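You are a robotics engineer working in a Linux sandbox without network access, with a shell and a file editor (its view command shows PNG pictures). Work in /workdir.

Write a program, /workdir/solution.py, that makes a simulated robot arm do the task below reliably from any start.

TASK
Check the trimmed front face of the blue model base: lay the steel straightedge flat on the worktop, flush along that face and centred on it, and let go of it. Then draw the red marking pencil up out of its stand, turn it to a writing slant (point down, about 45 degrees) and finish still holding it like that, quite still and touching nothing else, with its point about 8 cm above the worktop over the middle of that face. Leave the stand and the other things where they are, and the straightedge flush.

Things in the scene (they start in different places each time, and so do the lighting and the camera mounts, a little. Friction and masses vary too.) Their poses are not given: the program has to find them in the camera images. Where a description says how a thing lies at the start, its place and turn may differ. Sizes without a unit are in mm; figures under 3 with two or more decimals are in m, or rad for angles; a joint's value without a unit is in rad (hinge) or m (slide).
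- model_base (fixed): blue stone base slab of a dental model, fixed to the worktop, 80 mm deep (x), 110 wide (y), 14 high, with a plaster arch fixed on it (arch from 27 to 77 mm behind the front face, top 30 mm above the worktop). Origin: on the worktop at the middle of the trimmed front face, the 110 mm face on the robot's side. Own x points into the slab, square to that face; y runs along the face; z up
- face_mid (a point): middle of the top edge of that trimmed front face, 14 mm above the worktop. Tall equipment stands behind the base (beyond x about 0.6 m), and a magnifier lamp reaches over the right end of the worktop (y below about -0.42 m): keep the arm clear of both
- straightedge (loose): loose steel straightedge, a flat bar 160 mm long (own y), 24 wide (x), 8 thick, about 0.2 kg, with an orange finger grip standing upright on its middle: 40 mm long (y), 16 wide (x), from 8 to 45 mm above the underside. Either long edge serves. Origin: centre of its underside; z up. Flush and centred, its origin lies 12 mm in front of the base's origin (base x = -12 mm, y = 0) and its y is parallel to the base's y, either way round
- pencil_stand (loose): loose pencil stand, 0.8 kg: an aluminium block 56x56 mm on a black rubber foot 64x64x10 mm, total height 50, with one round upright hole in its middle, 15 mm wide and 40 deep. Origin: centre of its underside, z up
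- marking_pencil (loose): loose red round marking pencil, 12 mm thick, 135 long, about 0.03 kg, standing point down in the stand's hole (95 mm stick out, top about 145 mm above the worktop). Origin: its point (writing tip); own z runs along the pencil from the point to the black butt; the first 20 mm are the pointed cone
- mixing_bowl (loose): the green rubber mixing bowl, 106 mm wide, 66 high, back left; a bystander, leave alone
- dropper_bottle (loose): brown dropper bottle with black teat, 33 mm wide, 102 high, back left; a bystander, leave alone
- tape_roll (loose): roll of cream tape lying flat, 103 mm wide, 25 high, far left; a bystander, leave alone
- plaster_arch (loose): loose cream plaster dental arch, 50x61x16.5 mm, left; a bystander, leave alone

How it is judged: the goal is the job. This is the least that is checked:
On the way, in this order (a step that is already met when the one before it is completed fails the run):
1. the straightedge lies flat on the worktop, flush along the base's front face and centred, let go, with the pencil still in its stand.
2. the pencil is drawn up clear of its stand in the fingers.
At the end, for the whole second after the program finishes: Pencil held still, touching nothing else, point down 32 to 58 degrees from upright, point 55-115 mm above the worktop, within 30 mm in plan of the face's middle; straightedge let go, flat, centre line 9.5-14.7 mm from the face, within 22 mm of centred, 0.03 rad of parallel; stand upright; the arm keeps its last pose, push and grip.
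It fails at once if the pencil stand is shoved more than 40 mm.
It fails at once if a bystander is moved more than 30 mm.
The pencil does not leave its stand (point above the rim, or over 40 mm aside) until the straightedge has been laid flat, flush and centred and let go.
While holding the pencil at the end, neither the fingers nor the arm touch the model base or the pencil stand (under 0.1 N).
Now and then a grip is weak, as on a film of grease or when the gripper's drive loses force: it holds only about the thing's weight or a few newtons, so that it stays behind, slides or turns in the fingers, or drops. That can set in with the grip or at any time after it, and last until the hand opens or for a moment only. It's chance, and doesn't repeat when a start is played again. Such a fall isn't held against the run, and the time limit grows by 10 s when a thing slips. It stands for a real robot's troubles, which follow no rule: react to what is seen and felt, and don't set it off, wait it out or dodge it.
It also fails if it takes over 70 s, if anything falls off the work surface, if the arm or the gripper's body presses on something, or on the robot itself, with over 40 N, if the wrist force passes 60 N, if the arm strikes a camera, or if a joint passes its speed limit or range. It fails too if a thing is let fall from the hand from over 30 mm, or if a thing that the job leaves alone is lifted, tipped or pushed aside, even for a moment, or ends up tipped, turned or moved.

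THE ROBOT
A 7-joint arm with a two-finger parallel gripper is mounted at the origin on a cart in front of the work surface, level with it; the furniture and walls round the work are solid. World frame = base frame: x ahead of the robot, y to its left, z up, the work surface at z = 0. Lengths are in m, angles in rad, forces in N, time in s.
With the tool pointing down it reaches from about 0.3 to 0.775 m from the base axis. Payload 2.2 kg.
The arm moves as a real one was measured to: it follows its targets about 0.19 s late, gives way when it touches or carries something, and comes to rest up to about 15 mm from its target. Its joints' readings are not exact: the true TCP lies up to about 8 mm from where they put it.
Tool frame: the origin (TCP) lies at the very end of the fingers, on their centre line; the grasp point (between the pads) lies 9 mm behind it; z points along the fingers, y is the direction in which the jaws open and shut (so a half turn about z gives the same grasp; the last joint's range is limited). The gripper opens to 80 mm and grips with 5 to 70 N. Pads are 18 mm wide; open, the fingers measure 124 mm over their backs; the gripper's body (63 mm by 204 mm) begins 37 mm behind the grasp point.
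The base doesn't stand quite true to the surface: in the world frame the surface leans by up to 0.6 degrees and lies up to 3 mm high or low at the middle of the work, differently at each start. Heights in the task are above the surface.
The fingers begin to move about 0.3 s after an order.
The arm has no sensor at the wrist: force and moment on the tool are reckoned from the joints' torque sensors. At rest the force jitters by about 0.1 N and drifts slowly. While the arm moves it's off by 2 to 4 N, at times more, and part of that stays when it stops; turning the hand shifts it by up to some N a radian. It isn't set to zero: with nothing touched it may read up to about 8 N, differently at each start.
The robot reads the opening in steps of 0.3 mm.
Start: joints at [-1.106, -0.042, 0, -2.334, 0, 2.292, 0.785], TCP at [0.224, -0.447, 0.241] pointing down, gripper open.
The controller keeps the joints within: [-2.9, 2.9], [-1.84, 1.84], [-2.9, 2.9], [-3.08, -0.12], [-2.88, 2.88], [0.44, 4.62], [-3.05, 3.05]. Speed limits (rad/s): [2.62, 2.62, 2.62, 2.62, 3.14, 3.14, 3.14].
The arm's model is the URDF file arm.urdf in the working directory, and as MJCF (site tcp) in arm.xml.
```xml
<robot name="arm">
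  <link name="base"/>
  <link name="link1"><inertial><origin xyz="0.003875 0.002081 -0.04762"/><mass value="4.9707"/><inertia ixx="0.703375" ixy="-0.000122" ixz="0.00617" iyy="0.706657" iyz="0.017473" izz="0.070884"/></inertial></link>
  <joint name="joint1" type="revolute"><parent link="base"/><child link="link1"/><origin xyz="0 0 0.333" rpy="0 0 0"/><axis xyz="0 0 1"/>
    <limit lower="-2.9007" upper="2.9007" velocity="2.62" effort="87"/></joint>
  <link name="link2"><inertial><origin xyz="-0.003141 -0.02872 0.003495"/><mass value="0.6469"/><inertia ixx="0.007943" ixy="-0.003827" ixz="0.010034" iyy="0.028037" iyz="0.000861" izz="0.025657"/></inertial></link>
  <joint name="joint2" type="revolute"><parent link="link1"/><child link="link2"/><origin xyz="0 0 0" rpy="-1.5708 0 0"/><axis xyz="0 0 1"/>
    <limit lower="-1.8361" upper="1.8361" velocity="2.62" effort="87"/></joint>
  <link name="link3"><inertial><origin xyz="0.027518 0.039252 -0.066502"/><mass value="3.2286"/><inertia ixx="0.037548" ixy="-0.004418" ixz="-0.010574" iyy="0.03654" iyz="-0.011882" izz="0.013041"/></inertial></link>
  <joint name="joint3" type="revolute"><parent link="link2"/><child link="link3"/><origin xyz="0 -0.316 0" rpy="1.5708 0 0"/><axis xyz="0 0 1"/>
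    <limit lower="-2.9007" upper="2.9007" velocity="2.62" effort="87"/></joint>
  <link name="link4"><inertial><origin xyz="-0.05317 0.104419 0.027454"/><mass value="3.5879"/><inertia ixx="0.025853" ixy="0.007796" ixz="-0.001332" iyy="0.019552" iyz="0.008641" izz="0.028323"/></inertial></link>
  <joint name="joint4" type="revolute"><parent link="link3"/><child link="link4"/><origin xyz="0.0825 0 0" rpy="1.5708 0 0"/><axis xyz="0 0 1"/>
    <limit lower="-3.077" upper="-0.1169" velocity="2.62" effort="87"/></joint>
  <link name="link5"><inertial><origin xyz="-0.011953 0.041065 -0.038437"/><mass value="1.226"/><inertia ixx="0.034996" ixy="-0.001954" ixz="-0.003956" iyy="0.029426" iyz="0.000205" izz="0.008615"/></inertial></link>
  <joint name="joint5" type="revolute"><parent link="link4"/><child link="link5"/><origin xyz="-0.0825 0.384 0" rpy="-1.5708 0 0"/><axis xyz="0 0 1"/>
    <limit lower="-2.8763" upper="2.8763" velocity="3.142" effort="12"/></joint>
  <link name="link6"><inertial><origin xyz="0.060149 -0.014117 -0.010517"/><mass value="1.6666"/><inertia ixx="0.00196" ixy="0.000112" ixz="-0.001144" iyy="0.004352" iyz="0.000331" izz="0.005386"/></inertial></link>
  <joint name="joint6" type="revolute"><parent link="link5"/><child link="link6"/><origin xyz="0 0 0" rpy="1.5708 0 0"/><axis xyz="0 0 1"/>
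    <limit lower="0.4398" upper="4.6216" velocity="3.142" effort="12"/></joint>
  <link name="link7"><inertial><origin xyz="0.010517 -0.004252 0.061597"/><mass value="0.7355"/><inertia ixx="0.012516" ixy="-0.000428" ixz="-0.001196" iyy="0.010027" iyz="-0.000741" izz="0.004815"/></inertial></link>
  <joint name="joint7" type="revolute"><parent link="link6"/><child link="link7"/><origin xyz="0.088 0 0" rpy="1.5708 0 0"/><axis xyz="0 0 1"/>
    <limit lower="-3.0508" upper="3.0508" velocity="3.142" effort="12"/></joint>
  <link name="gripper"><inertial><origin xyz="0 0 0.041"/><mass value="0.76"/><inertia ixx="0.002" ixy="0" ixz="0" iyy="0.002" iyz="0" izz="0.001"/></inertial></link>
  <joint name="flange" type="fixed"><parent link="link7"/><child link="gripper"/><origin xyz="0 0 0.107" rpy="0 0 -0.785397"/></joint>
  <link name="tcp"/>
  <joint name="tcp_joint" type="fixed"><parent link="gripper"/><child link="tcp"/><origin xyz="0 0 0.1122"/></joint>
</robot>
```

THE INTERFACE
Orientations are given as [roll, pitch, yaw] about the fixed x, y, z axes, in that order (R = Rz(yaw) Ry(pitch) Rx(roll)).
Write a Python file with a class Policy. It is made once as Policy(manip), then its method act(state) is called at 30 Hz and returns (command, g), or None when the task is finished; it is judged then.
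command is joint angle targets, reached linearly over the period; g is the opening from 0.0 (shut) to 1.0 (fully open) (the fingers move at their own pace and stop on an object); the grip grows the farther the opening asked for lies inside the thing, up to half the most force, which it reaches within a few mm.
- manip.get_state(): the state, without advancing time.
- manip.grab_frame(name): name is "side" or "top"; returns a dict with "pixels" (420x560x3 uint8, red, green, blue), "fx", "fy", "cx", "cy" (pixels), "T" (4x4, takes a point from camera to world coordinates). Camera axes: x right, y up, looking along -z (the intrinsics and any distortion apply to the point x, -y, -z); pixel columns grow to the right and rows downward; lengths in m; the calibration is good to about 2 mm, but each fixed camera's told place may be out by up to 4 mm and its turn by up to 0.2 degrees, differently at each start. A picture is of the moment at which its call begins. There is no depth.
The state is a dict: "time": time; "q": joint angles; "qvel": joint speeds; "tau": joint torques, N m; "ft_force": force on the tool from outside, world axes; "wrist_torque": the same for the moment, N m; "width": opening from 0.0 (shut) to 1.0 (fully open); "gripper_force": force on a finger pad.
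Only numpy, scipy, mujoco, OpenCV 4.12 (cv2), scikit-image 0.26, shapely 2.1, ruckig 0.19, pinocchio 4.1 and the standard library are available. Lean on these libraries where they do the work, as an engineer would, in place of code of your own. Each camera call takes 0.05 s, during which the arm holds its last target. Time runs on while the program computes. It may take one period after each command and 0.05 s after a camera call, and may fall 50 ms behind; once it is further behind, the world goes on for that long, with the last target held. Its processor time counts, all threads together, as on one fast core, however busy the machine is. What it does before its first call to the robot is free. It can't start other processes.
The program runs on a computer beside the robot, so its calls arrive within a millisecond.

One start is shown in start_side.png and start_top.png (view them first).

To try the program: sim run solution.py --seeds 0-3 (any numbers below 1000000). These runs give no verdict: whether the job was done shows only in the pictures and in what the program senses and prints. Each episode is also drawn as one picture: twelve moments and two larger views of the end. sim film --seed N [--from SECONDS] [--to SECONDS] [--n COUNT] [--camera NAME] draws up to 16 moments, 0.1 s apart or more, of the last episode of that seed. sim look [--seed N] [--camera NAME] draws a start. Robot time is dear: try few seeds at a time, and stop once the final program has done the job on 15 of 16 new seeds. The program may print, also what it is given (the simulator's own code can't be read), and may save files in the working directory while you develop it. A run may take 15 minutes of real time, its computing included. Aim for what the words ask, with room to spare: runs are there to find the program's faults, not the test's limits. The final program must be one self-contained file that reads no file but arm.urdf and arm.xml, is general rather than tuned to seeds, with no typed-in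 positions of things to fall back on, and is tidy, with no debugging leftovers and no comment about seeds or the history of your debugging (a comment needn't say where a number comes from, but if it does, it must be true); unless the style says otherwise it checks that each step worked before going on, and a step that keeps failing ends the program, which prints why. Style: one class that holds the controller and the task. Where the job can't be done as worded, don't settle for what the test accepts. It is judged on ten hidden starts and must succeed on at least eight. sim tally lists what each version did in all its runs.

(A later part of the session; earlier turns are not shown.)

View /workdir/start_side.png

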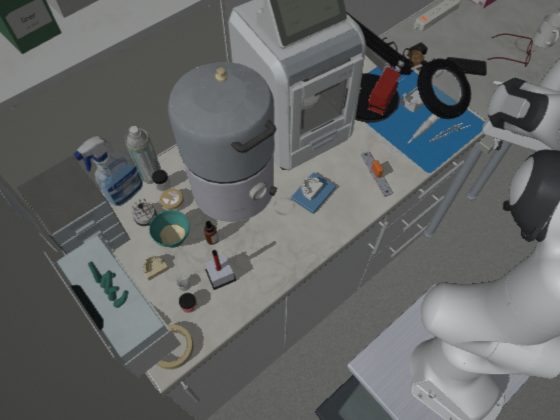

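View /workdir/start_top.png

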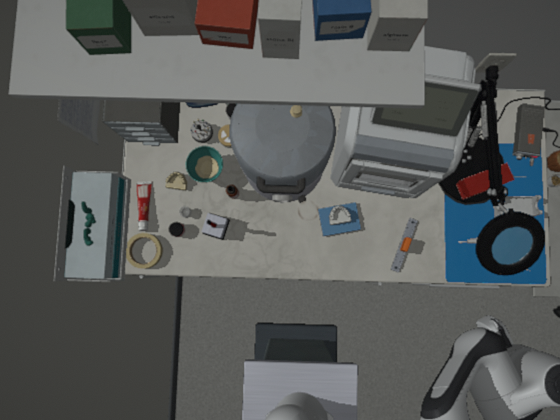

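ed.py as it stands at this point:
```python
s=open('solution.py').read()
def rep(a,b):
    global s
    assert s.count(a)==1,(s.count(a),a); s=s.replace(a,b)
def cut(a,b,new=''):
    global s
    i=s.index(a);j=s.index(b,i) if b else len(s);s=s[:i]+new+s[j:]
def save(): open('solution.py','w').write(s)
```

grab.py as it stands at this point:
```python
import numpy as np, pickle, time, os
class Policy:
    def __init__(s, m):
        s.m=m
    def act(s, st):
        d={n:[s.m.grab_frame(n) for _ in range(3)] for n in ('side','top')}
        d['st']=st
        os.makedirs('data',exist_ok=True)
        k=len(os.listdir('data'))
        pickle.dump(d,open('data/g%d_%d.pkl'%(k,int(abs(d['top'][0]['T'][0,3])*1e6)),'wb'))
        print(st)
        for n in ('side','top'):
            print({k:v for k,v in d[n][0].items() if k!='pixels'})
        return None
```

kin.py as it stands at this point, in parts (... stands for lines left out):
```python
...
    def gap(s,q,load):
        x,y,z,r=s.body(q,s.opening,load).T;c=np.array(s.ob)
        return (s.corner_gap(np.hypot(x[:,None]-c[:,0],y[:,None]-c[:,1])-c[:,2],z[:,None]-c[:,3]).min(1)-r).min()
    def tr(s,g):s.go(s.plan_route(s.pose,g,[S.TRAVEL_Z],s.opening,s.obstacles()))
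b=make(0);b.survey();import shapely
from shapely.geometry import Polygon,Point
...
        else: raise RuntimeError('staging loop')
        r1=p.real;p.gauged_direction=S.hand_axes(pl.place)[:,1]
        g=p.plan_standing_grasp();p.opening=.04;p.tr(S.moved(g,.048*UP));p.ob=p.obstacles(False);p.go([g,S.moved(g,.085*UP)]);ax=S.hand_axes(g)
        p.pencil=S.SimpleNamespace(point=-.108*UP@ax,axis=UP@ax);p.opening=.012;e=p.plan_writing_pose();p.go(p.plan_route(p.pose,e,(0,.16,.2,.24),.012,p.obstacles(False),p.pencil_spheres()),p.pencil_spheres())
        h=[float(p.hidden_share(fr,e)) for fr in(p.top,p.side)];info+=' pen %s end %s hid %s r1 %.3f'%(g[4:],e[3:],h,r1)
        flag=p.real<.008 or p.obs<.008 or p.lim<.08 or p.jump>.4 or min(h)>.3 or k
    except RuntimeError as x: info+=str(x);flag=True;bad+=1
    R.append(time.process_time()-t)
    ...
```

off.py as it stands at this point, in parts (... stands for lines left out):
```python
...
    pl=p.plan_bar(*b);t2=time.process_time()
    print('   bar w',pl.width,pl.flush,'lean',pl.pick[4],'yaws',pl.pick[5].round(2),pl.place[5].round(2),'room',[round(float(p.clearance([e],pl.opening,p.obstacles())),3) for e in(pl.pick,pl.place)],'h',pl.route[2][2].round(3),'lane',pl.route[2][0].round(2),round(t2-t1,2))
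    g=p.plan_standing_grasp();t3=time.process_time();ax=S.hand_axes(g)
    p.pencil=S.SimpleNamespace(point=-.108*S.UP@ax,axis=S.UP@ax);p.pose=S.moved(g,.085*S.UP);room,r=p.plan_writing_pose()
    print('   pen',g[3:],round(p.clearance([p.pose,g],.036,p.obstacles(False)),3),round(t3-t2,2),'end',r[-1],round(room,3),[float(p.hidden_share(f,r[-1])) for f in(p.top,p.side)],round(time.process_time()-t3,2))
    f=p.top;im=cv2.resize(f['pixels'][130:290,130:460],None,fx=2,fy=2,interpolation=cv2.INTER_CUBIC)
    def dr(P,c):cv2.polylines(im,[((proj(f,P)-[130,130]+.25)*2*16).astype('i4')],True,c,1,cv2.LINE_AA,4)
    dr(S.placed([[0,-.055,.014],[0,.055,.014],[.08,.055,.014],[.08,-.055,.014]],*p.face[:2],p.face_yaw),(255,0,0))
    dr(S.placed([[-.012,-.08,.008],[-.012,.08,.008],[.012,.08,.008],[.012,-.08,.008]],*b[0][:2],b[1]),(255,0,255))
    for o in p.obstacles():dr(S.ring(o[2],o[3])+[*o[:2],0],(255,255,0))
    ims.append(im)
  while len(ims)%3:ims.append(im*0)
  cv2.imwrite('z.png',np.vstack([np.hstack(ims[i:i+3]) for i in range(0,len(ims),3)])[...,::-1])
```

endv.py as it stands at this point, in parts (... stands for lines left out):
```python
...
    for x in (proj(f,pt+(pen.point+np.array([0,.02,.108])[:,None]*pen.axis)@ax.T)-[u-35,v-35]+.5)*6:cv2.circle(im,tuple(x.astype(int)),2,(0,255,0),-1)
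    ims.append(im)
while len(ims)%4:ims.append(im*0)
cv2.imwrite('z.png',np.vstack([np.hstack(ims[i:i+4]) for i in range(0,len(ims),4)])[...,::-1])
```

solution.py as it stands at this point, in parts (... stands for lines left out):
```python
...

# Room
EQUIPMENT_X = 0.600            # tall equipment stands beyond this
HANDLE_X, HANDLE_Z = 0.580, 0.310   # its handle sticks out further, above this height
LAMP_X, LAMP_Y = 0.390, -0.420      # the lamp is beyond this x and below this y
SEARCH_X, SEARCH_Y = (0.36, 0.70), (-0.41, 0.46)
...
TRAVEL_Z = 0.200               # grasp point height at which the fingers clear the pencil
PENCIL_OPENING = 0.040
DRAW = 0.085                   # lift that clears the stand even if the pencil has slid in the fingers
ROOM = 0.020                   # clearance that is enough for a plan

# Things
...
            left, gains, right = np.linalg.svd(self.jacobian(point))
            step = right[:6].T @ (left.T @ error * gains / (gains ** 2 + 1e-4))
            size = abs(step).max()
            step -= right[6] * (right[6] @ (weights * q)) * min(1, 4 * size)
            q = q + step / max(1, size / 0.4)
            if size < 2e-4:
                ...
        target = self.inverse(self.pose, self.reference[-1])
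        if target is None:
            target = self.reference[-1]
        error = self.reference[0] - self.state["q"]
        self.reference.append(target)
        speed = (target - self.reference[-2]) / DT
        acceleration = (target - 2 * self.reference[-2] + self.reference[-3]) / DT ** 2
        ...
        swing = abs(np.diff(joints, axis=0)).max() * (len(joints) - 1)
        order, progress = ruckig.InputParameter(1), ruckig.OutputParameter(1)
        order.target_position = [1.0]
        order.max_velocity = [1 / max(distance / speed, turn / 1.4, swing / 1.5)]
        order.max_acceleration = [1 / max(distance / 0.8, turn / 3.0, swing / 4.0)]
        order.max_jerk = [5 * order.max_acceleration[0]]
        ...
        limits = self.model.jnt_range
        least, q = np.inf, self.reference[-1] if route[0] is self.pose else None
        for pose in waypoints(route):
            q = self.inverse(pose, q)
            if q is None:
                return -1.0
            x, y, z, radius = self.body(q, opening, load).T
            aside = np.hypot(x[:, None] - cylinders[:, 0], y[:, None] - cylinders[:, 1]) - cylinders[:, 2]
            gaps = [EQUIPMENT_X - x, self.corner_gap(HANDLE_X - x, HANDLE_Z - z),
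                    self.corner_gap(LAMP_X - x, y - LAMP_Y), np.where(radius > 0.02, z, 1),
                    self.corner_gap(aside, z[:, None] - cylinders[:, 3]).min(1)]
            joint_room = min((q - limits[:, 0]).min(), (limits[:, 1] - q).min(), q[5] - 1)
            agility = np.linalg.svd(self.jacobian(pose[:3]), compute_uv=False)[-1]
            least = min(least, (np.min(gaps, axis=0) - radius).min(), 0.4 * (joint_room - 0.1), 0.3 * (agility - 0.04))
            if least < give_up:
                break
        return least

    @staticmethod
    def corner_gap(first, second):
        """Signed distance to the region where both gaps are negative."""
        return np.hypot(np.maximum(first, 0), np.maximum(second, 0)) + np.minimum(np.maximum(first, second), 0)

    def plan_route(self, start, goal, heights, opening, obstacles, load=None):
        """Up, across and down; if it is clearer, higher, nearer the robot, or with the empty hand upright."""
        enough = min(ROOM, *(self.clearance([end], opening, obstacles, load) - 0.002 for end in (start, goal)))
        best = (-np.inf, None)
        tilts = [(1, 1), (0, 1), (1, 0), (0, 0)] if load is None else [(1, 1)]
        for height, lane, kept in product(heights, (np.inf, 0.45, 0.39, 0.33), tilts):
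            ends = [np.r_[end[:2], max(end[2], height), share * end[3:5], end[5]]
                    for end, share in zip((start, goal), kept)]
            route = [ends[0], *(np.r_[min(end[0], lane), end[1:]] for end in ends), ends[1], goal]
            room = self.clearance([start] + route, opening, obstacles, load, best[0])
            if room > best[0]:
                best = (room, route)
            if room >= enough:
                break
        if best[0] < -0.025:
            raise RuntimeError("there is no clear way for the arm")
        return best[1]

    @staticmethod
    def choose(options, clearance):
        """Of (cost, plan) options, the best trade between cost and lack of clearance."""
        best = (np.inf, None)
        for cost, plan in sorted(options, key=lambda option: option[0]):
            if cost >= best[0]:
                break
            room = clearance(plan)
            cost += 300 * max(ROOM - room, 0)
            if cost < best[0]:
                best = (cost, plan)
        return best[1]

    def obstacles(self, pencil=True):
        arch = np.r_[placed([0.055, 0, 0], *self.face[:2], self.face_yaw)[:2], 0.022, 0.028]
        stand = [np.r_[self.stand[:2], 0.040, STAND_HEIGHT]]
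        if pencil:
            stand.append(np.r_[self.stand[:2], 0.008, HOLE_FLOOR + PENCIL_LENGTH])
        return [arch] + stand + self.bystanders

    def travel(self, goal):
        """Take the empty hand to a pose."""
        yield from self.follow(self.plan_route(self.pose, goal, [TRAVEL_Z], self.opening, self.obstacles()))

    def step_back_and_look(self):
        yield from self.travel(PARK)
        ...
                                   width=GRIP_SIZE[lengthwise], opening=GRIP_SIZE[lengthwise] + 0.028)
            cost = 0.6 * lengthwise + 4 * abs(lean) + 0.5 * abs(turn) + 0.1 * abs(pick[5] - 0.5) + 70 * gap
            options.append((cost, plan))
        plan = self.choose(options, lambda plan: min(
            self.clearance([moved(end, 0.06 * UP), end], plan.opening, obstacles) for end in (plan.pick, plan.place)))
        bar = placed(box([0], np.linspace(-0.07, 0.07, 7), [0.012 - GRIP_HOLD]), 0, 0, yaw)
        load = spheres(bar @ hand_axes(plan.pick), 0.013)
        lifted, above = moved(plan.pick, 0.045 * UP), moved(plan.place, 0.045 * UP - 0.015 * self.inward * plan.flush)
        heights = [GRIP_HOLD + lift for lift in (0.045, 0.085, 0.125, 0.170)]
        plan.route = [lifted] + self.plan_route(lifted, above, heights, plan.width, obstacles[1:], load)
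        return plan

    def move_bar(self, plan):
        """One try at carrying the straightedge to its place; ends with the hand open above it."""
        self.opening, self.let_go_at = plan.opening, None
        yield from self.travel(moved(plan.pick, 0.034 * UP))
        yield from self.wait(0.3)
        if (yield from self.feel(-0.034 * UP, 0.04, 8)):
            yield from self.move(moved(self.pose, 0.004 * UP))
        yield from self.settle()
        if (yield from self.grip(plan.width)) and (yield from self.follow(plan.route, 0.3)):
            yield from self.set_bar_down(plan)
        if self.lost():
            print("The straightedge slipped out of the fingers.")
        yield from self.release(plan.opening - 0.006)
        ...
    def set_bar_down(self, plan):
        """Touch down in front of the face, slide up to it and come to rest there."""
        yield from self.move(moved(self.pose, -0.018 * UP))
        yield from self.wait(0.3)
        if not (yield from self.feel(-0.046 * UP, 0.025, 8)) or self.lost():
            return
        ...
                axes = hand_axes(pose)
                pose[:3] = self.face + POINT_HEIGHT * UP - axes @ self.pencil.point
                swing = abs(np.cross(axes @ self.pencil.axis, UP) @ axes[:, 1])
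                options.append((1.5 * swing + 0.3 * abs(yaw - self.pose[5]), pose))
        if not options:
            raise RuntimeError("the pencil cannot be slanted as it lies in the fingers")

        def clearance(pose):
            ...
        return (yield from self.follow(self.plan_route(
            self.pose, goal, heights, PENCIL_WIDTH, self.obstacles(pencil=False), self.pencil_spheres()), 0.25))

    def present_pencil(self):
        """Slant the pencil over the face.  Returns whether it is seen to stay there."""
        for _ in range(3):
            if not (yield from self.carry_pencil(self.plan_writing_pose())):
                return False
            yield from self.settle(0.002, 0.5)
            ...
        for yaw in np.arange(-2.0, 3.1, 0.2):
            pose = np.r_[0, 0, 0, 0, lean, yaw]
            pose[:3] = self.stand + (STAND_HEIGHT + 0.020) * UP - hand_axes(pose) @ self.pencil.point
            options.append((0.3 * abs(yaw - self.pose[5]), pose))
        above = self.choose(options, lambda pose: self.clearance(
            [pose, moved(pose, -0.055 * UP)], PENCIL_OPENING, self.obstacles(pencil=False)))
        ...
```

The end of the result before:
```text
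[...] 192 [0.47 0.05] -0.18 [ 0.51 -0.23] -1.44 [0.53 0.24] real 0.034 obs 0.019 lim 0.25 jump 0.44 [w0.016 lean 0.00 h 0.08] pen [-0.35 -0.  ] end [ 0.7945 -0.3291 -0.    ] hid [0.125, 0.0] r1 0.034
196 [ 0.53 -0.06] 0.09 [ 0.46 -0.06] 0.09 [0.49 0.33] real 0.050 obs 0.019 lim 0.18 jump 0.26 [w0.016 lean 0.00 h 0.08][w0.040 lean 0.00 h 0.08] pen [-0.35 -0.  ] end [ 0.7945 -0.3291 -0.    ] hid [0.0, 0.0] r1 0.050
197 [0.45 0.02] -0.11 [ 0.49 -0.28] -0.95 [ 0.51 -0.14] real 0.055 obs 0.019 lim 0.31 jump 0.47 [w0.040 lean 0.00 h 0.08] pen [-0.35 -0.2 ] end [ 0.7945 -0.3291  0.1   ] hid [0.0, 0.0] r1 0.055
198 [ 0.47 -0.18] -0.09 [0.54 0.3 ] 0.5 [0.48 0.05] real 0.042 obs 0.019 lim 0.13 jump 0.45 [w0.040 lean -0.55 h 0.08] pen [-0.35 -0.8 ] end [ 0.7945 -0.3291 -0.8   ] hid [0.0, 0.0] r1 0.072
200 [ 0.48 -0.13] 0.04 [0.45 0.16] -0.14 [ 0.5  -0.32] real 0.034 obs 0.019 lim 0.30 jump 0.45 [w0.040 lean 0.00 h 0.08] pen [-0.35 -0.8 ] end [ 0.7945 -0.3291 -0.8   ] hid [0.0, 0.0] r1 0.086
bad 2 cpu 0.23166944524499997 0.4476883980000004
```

```bash
cd /workdir; python3 - <<'E'
from ed import rep,cut,save
rep("min(1, 4 * size)","min(1, 2 * size)")
rep('''            q = self.inverse(pose, q)
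            if q is None:
                return -1.0
''','''            before, q = q, self.inverse(pose, q)
            if q is None:
                return -1.0
            swing = 0 if before is None else abs(q - before).max()
''')
rep('''            least = min(least, (np.min(gaps, axis=0) - radius).min(), 0.4 * (joint_room - 0.1), 0.3 * (agility - 0.04))
''','''            least = min(least, (np.min(gaps, axis=0) - radius).min(),
                        0.4 * (joint_room - 0.1), 0.3 * (agility - 0.04), 0.06 * (0.65 - swing))
''')
rep("self.corner_gap(HANDLE_X - x, HANDLE_Z - z),","\n                    self.corner_gap(self.corner_gap(HANDLE_X - x, HANDLE_Z - z), abs(y - HANDLE_Y) - HANDLE_REACH),")
rep("EQUIPMENT_X - x, \n","EQUIPMENT_X - x,\n")
rep("HANDLE_X, HANDLE_Z = 0.580, 0.310   # its handle sticks out further, above this height","HANDLE_X, HANDLE_Z = 0.580, 0.320   # a handle on it sticks out further, above this height\nHANDLE_Y, HANDLE_REACH = 0.060, 0.070")
rep('''        if best[0] < -0.025:
            raise RuntimeError("there is no clear way for the arm")
        return best[1]
''','''        return best
''')
rep('''the empty hand upright."""''','''the empty hand upright.

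        Returns the clearance and the route.
        """''')
cut('    @staticmethod\n    def choose','    def obstacles','''    @staticmethod
    def choose(options, *checks):
        """Of (cost, plan) options, the best trade between cost and lack of clearance.

        Each check gives a plan's clearance; later ones are run only on plans that can still win.
        """
        best_cost, best_plan = np.inf, None
        for cost, plan in sorted(options, key=lambda option: option[0]):
            room, total = ROOM, cost
            for check in checks:
                if total < best_cost and room > NO_ROOM:
                    room = min(room, check(plan))
                    total = cost + 1.2e4 * (ROOM - room) ** 2
            if total < best_cost and room > NO_ROOM:
                best_cost, best_plan = total, plan
        if best_plan is None:
            raise RuntimeError("there is no clear way for the arm")
        return best_plan

''')
rep("ROOM = 0.020                   # clearance that is enough for a plan","ROOM, NO_ROOM = 0.020, -0.030  # clearance from the generous keep-out zones: ample, and hopeless")
rep('''        yield from self.follow(self.plan_route(self.pose, goal, [TRAVEL_Z], self.opening, self.obstacles()))
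''','''        room, route = self.plan_route(self.pose, goal, [TRAVEL_Z], self.opening, self.obstacles())
        if room < NO_ROOM:
            raise RuntimeError("there is no clear way for the empty hand")
        yield from self.follow(route)
''')
cut("        plan = self.choose(options, lambda plan: min(","    def move_bar",'''        bar = placed(box([0], np.linspace(-0.07, 0.07, 7), [0.012 - GRIP_HOLD]), 0, 0, yaw)
        heights = [GRIP_HOLD + lift for lift in (0.045, 0.085, 0.125, 0.170)]

        def at_ends(plan):
            return min(self.clearance([moved(end, 0.06 * UP), end], plan.opening, obstacles)
                       for end in (plan.pick, plan.place))

        def on_the_way(plan):
            lifted = moved(plan.pick, 0.045 * UP)
            above = moved(plan.place, 0.045 * UP - 0.015 * self.inward * plan.flush)
            load = spheres(bar @ hand_axes(plan.pick), 0.013)
            room, route = self.plan_route(lifted, above, heights, plan.width, obstacles[1:], load)
            plan.route = [lifted] + route
            return room

        return self.choose(options, at_ends, on_the_way)

''')
rep("options.append((1.5 * swing + 0.3 * abs(yaw - self.pose[5]), pose))","options.append((1.5 * swing + 0.3 * abs(yaw - self.pose[5]), SimpleNamespace(pose=pose)))")
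cut('''        if not options:
            raise RuntimeError("the pencil cannot be slanted''','    def present_pencil','''
        def at_end(plan):
            return self.clearance([plan.pose], PENCIL_WIDTH, self.obstacles(pencil=False), self.pencil_spheres())

        def in_view(plan):
            hidden = [self.hidden_share(frame, plan.pose) for frame in (self.top, self.side)]
            return ROOM - 0.022 * min(hidden) - 0.005 * max(hidden)

        return self.choose(options, at_end, in_view, self.route_pencil)

    def route_pencil(self, plan):
        """Give the plan a route to its pose, and return the route's clearance."""
        room, plan.route = self.plan_route(self.pose, plan.pose, (0, 0.16, 0.20, 0.24), PENCIL_WIDTH,
                                           self.obstacles(pencil=False), self.pencil_spheres())
        return room

''')
rep("self.carry_pencil(self.plan_writing_pose())","self.follow(self.plan_writing_pose().route, 0.25)")
cut('''            options.append((0.3 * abs(yaw - self.pose[5]), pose))''','''            yield from self.wait(0.3)
            yield from self.feel(-0.055''','''            options.append((0.3 * abs(yaw - self.pose[5]), SimpleNamespace(pose=pose)))
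        plan = self.choose(options, lambda plan: self.clearance(
            [plan.pose, moved(plan.pose, -0.055 * UP)], PENCIL_OPENING, self.obstacles(pencil=False)), self.route_pencil)
        if (yield from self.follow(plan.route, 0.25)):
''')
rep('''        error = self.reference[0] - self.state["q"]
''','''        step = target - self.reference[-1]
        target = self.reference[-1] + step / max(1, abs(step).max() / (JOINT_SPEED * DT))
        error = self.reference[0] - self.state["q"]
''')
rep("swing / 1.5)","1.2 * swing / JOINT_SPEED)")
rep("DELAY = 3\n","DELAY = 3\nJOINT_SPEED = 1.7\n")
save()
s=open('kin.py').read()
s=s.replace("s.go(s.plan_route(s.pose,g,[S.TRAVEL_Z],s.opening,s.obstacles()))","s.go(s.plan_route(s.pose,g,[S.TRAVEL_Z],s.opening,s.obstacles())[1])")
s=s.replace("e=p.plan_writing_pose();p.go(p.plan_route(p.pose,e,(0,.16,.2,.24),.012,p.obstacles(False),p.pencil_spheres()),p.pencil_spheres())","e=p.plan_writing_pose();p.go(e.route,p.pencil_spheres());e=e.pose").replace("p.real<.008 or p.obs<.008","p.real<.004 or p.obs<.006").replace("p.jump>.4 or min(h)>.3 or k","p.jump>.5 or min(h)>.3")
open('kin.py','w').write(s)
s=open('off.py').read()
s=s.replace("room,r=p.plan_writing_pose()","e=p.plan_writing_pose();r=e.route;room=p.route_pencil(e)")
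s=s.replace("fx=2,fy=2,interpolation=cv2.INTER_CUBIC)","fx=2,fy=2,interpolation=cv2.INTER_CUBIC)").replace("ims.append(im)","ims.append(cv2.resize(im,None,fx=.65,fy=.65,interpolation=cv2.INTER_AREA))").replace("%3:ims.append(im*0)","%4:ims.append(ims[0]*0)").replace("i+3","i+4").replace("len(ims),3)","len(ims),4)")
open('off.py','w').write(s)
E
OMP_NUM_THREADS=1 python3 kin.py 0 200; sed -i 's/range(3)/range(1)/' grab.py; sim run grab.py --seeds 12-43 | grep -c ran;  OMP_NUM_THREADS=1 python3 off.py 12
```

View /workdir/z.png

```text
2 [ 0.5  -0.15] -0.07 [0.54 0.02] 0.25 [0.45 0.02] real 0.033 obs -0.001 lim 0.33 jump 0.35 [w0.040 lean -0.30 h 0.16] pen [-0.35 -0.8 ] end [ 0.72  0.   -0.8 ] hid [0.0, 0.0] r1 0.033
20 [ 0.46 -0.1 ] 0.29 [0.5  0.04] 1.4 [0.48 0.13] real 0.032 obs -0.002 lim 0.14 jump 0.37 [w0.016 lean 0.00 h 0.08] pen [-0.35 -1.2 ] end [ 0.72  0.   -0.6 ] hid [0.0, 0.0] r1 0.032
33 [ 0.52 -0.05] 0.18 [0.5  0.23] -1.25 [0.52 0.14] real 0.049 obs 0.019 lim 0.06 jump 0.54 [w0.040 lean -0.30 h 0.12] pen [-0.35  0.2 ] end [ 0.7945 -0.3291 -0.1   ] hid [0.0, 0.0] r1 0.053
44 [0.47 0.03] 0.28 [ 0.53 -0.26] -0.68 [0.55 0.3 ] real -0.032 obs 0.019 lim -0.96 jump 1.29 [w0.040 lean -0.55 h 0.08]there is no clear way for the arm
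51 [0.43 0.  ] -0.04 [ 0.53 -0.33] 0.79 [0.48 0.32] real 0.001 obs 0.019 lim 0.19 jump 0.22 [w0.016 lean 0.00 h 0.08] pen [-0.35  1.4 ] end [ 0.7945 -0.3291  0.5   ] hid [0.0, 0.0] r1 0.001
65 [0.43 0.04] -0.28 [ 0.5  -0.32] -0.37 [ 0.55 -0.09] real 0.028 obs 0.006 lim 0.29 jump 0.24 [w0.016 lean 0.00 h 0.08] pen [-0.35  0.2 ] end [ 0.7945 -0.3291  0.2   ] hid [0.125, 0.0] r1 0.028
88 [ 0.46 -0.17] -0.12 [0.52 0.  ] 0.88 [0.45 0.18] real 0.035 obs 0.019 lim 0.30 jump 0.50 [w0.040 lean -0.55 h 0.08] pen [ 0.35 -0.  ] end [ 0.7945  0.3291 -0.9   ] hid [0.0, 0.0] r1 0.035
106 [ 0.48 -0.17] 0.27 [0.52 0.12] -0.99 [0.49 0.23] real -0.001 obs 0.006 lim 0.18 jump 0.22 [w0.016 lean 0.00 h 0.08] pen [-0.35 -1.  ] end [ 0.5543  0.2296 -1.3   ] hid [0.0, 0.0] r1 -0.001
109 [ 0.47 -0.14] -0.32 [0.52 0.18] 1.01 [0.55 0.29] real 0.010 obs 0.005 lim 0.24 jump 0.27 [w0.016 lean 0.00 h 0.08] pen [-0.35  0.2 ] end [ 0.7945 -0.3291 -0.4   ] hid [0.0, 0.0] r1 0.010
110 [ 0.43 -0.18] 0.33 [ 0.51 -0.32] -1.49 [0.43 0.22] real -0.005 obs 0.019 lim 0.15 jump 0.30 [w0.016 lean 0.00 h 0.08] pen [-0.35 -1.  ] end [ 0.7945 -0.3291 -0.4   ] hid [0.0, 0.0] r1 -0.005
114 [0.42 0.01] 0.27 [0.52 0.14] 0.82 [0.55 0.34] real -0.000 obs 0.019 lim 0.23 jump 0.31 [w0.040 lean -0.30 h 0.08] pen [-0.35  0.2 ] end [ 0.7945 -0.3291  0.2   ] hid [0.0, 0.0] r1 -0.000
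124 [0.44 0.02] -0.07 [ 0.55 -0.27] 0.03 [0.55 0.22] real 0.030 obs 0.019 lim -0.49 jump 0.99 [w0.040 lean -0.55 h 0.08]there is no clear way for the arm
128 [ 0.47 -0.05] -0.18 [0.52 0.14] 0.82 [ 0.5  -0.28] real -0.002 obs 0.019 lim 0.31 jump 0.23 [w0.040 lean -0.30 h 0.16] pen [-0.35 -0.2 ] end [ 0.7945 -0.3291 -0.2   ] hid [0.0, 0.0] r1 -0.002
165 [ 0.48 -0.11] 0.28 [ 0.47 -0.32] 0.49 [ 0.56 -0.27] real 0.004 obs 0.019 lim 0.37 jump 0.16 [w0.040 lean 0.00 h 0.08] pen [-0.35 -0.  ] end [ 0.7945 -0.3291 -0.    ] hid [0.0, 0.0] r1 0.004
166 [0.48 0.06] -0.29 [ 0.55 -0.32] 0.35 [0.44 0.32] real -0.002 obs 0.019 lim 0.22 jump 0.26 [w0.040 lean 0.00 h 0.08] pen [-0.35 -0.2 ] end [ 0.72  0.   -0.2 ] hid [0.375, 0.0] r1 -0.002
171 [ 0.45 -0.09] 0.19 [ 0.48 -0.27] -0.71 [ 0.55 -0.33] real -0.002 obs 0.019 lim 0.37 jump 0.21 [w0.040 lean 0.00 h 0.08] pen [-0.55 -0.4 ] end [ 0.7945 -0.3291 -0.4   ] hid [0.0, 0.0] r1 0.062
188 [ 0.45 -0.12] -0.28 [0.52 0.23] 0.82 [ 0.51 -0.28] real 0.039 obs 0.019 lim 0.18 jump 1.31 [w0.040 lean -0.55 h 0.08] pen [-0.35 -0.2 ] end [ 0.7945 -0.3291 -0.2   ] hid [0.0, 0.0] r1 0.041
198 [ 0.47 -0.18] -0.09 [0.54 0.3 ] 0.5 [0.48 0.05] real 0.043 obs 0.019 lim 0.14 jump 0.58 [w0.040 lean -0.55 h 0.08] pen [-0.35 -0.6 ] end [ 0.72  0.   -0.9 ] hid [0.0, 0.0] r1 0.072
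bad 2 cpu 0.3985739845549996 8.171318637000006
32
12 face [ 0.4336 -0.0912] -0.209 corr [-1.05    2.2581] bar [0.623  0.2292 0.    ] -0.647 stand [ 0.5195 -0.3283] 2 0.15
Traceback (most recent call last):
  File "/workdir/off.py", line 15, in <module>
    pl=p.plan_bar(*b);t2=time.process_time()
  File "/workdir/solution.py", line 664, in plan_bar
    return self.choose(options, at_ends, on_the_way)
           ~~~~~~~~~~~^^^^^^^^^^^^^^^^^^^^^^^^^^^^^^
  File "/workdir/solution.py", line 607, in choose
    raise RuntimeError("there is no clear way for the arm")
RuntimeError: there is no clear way for the arm
```

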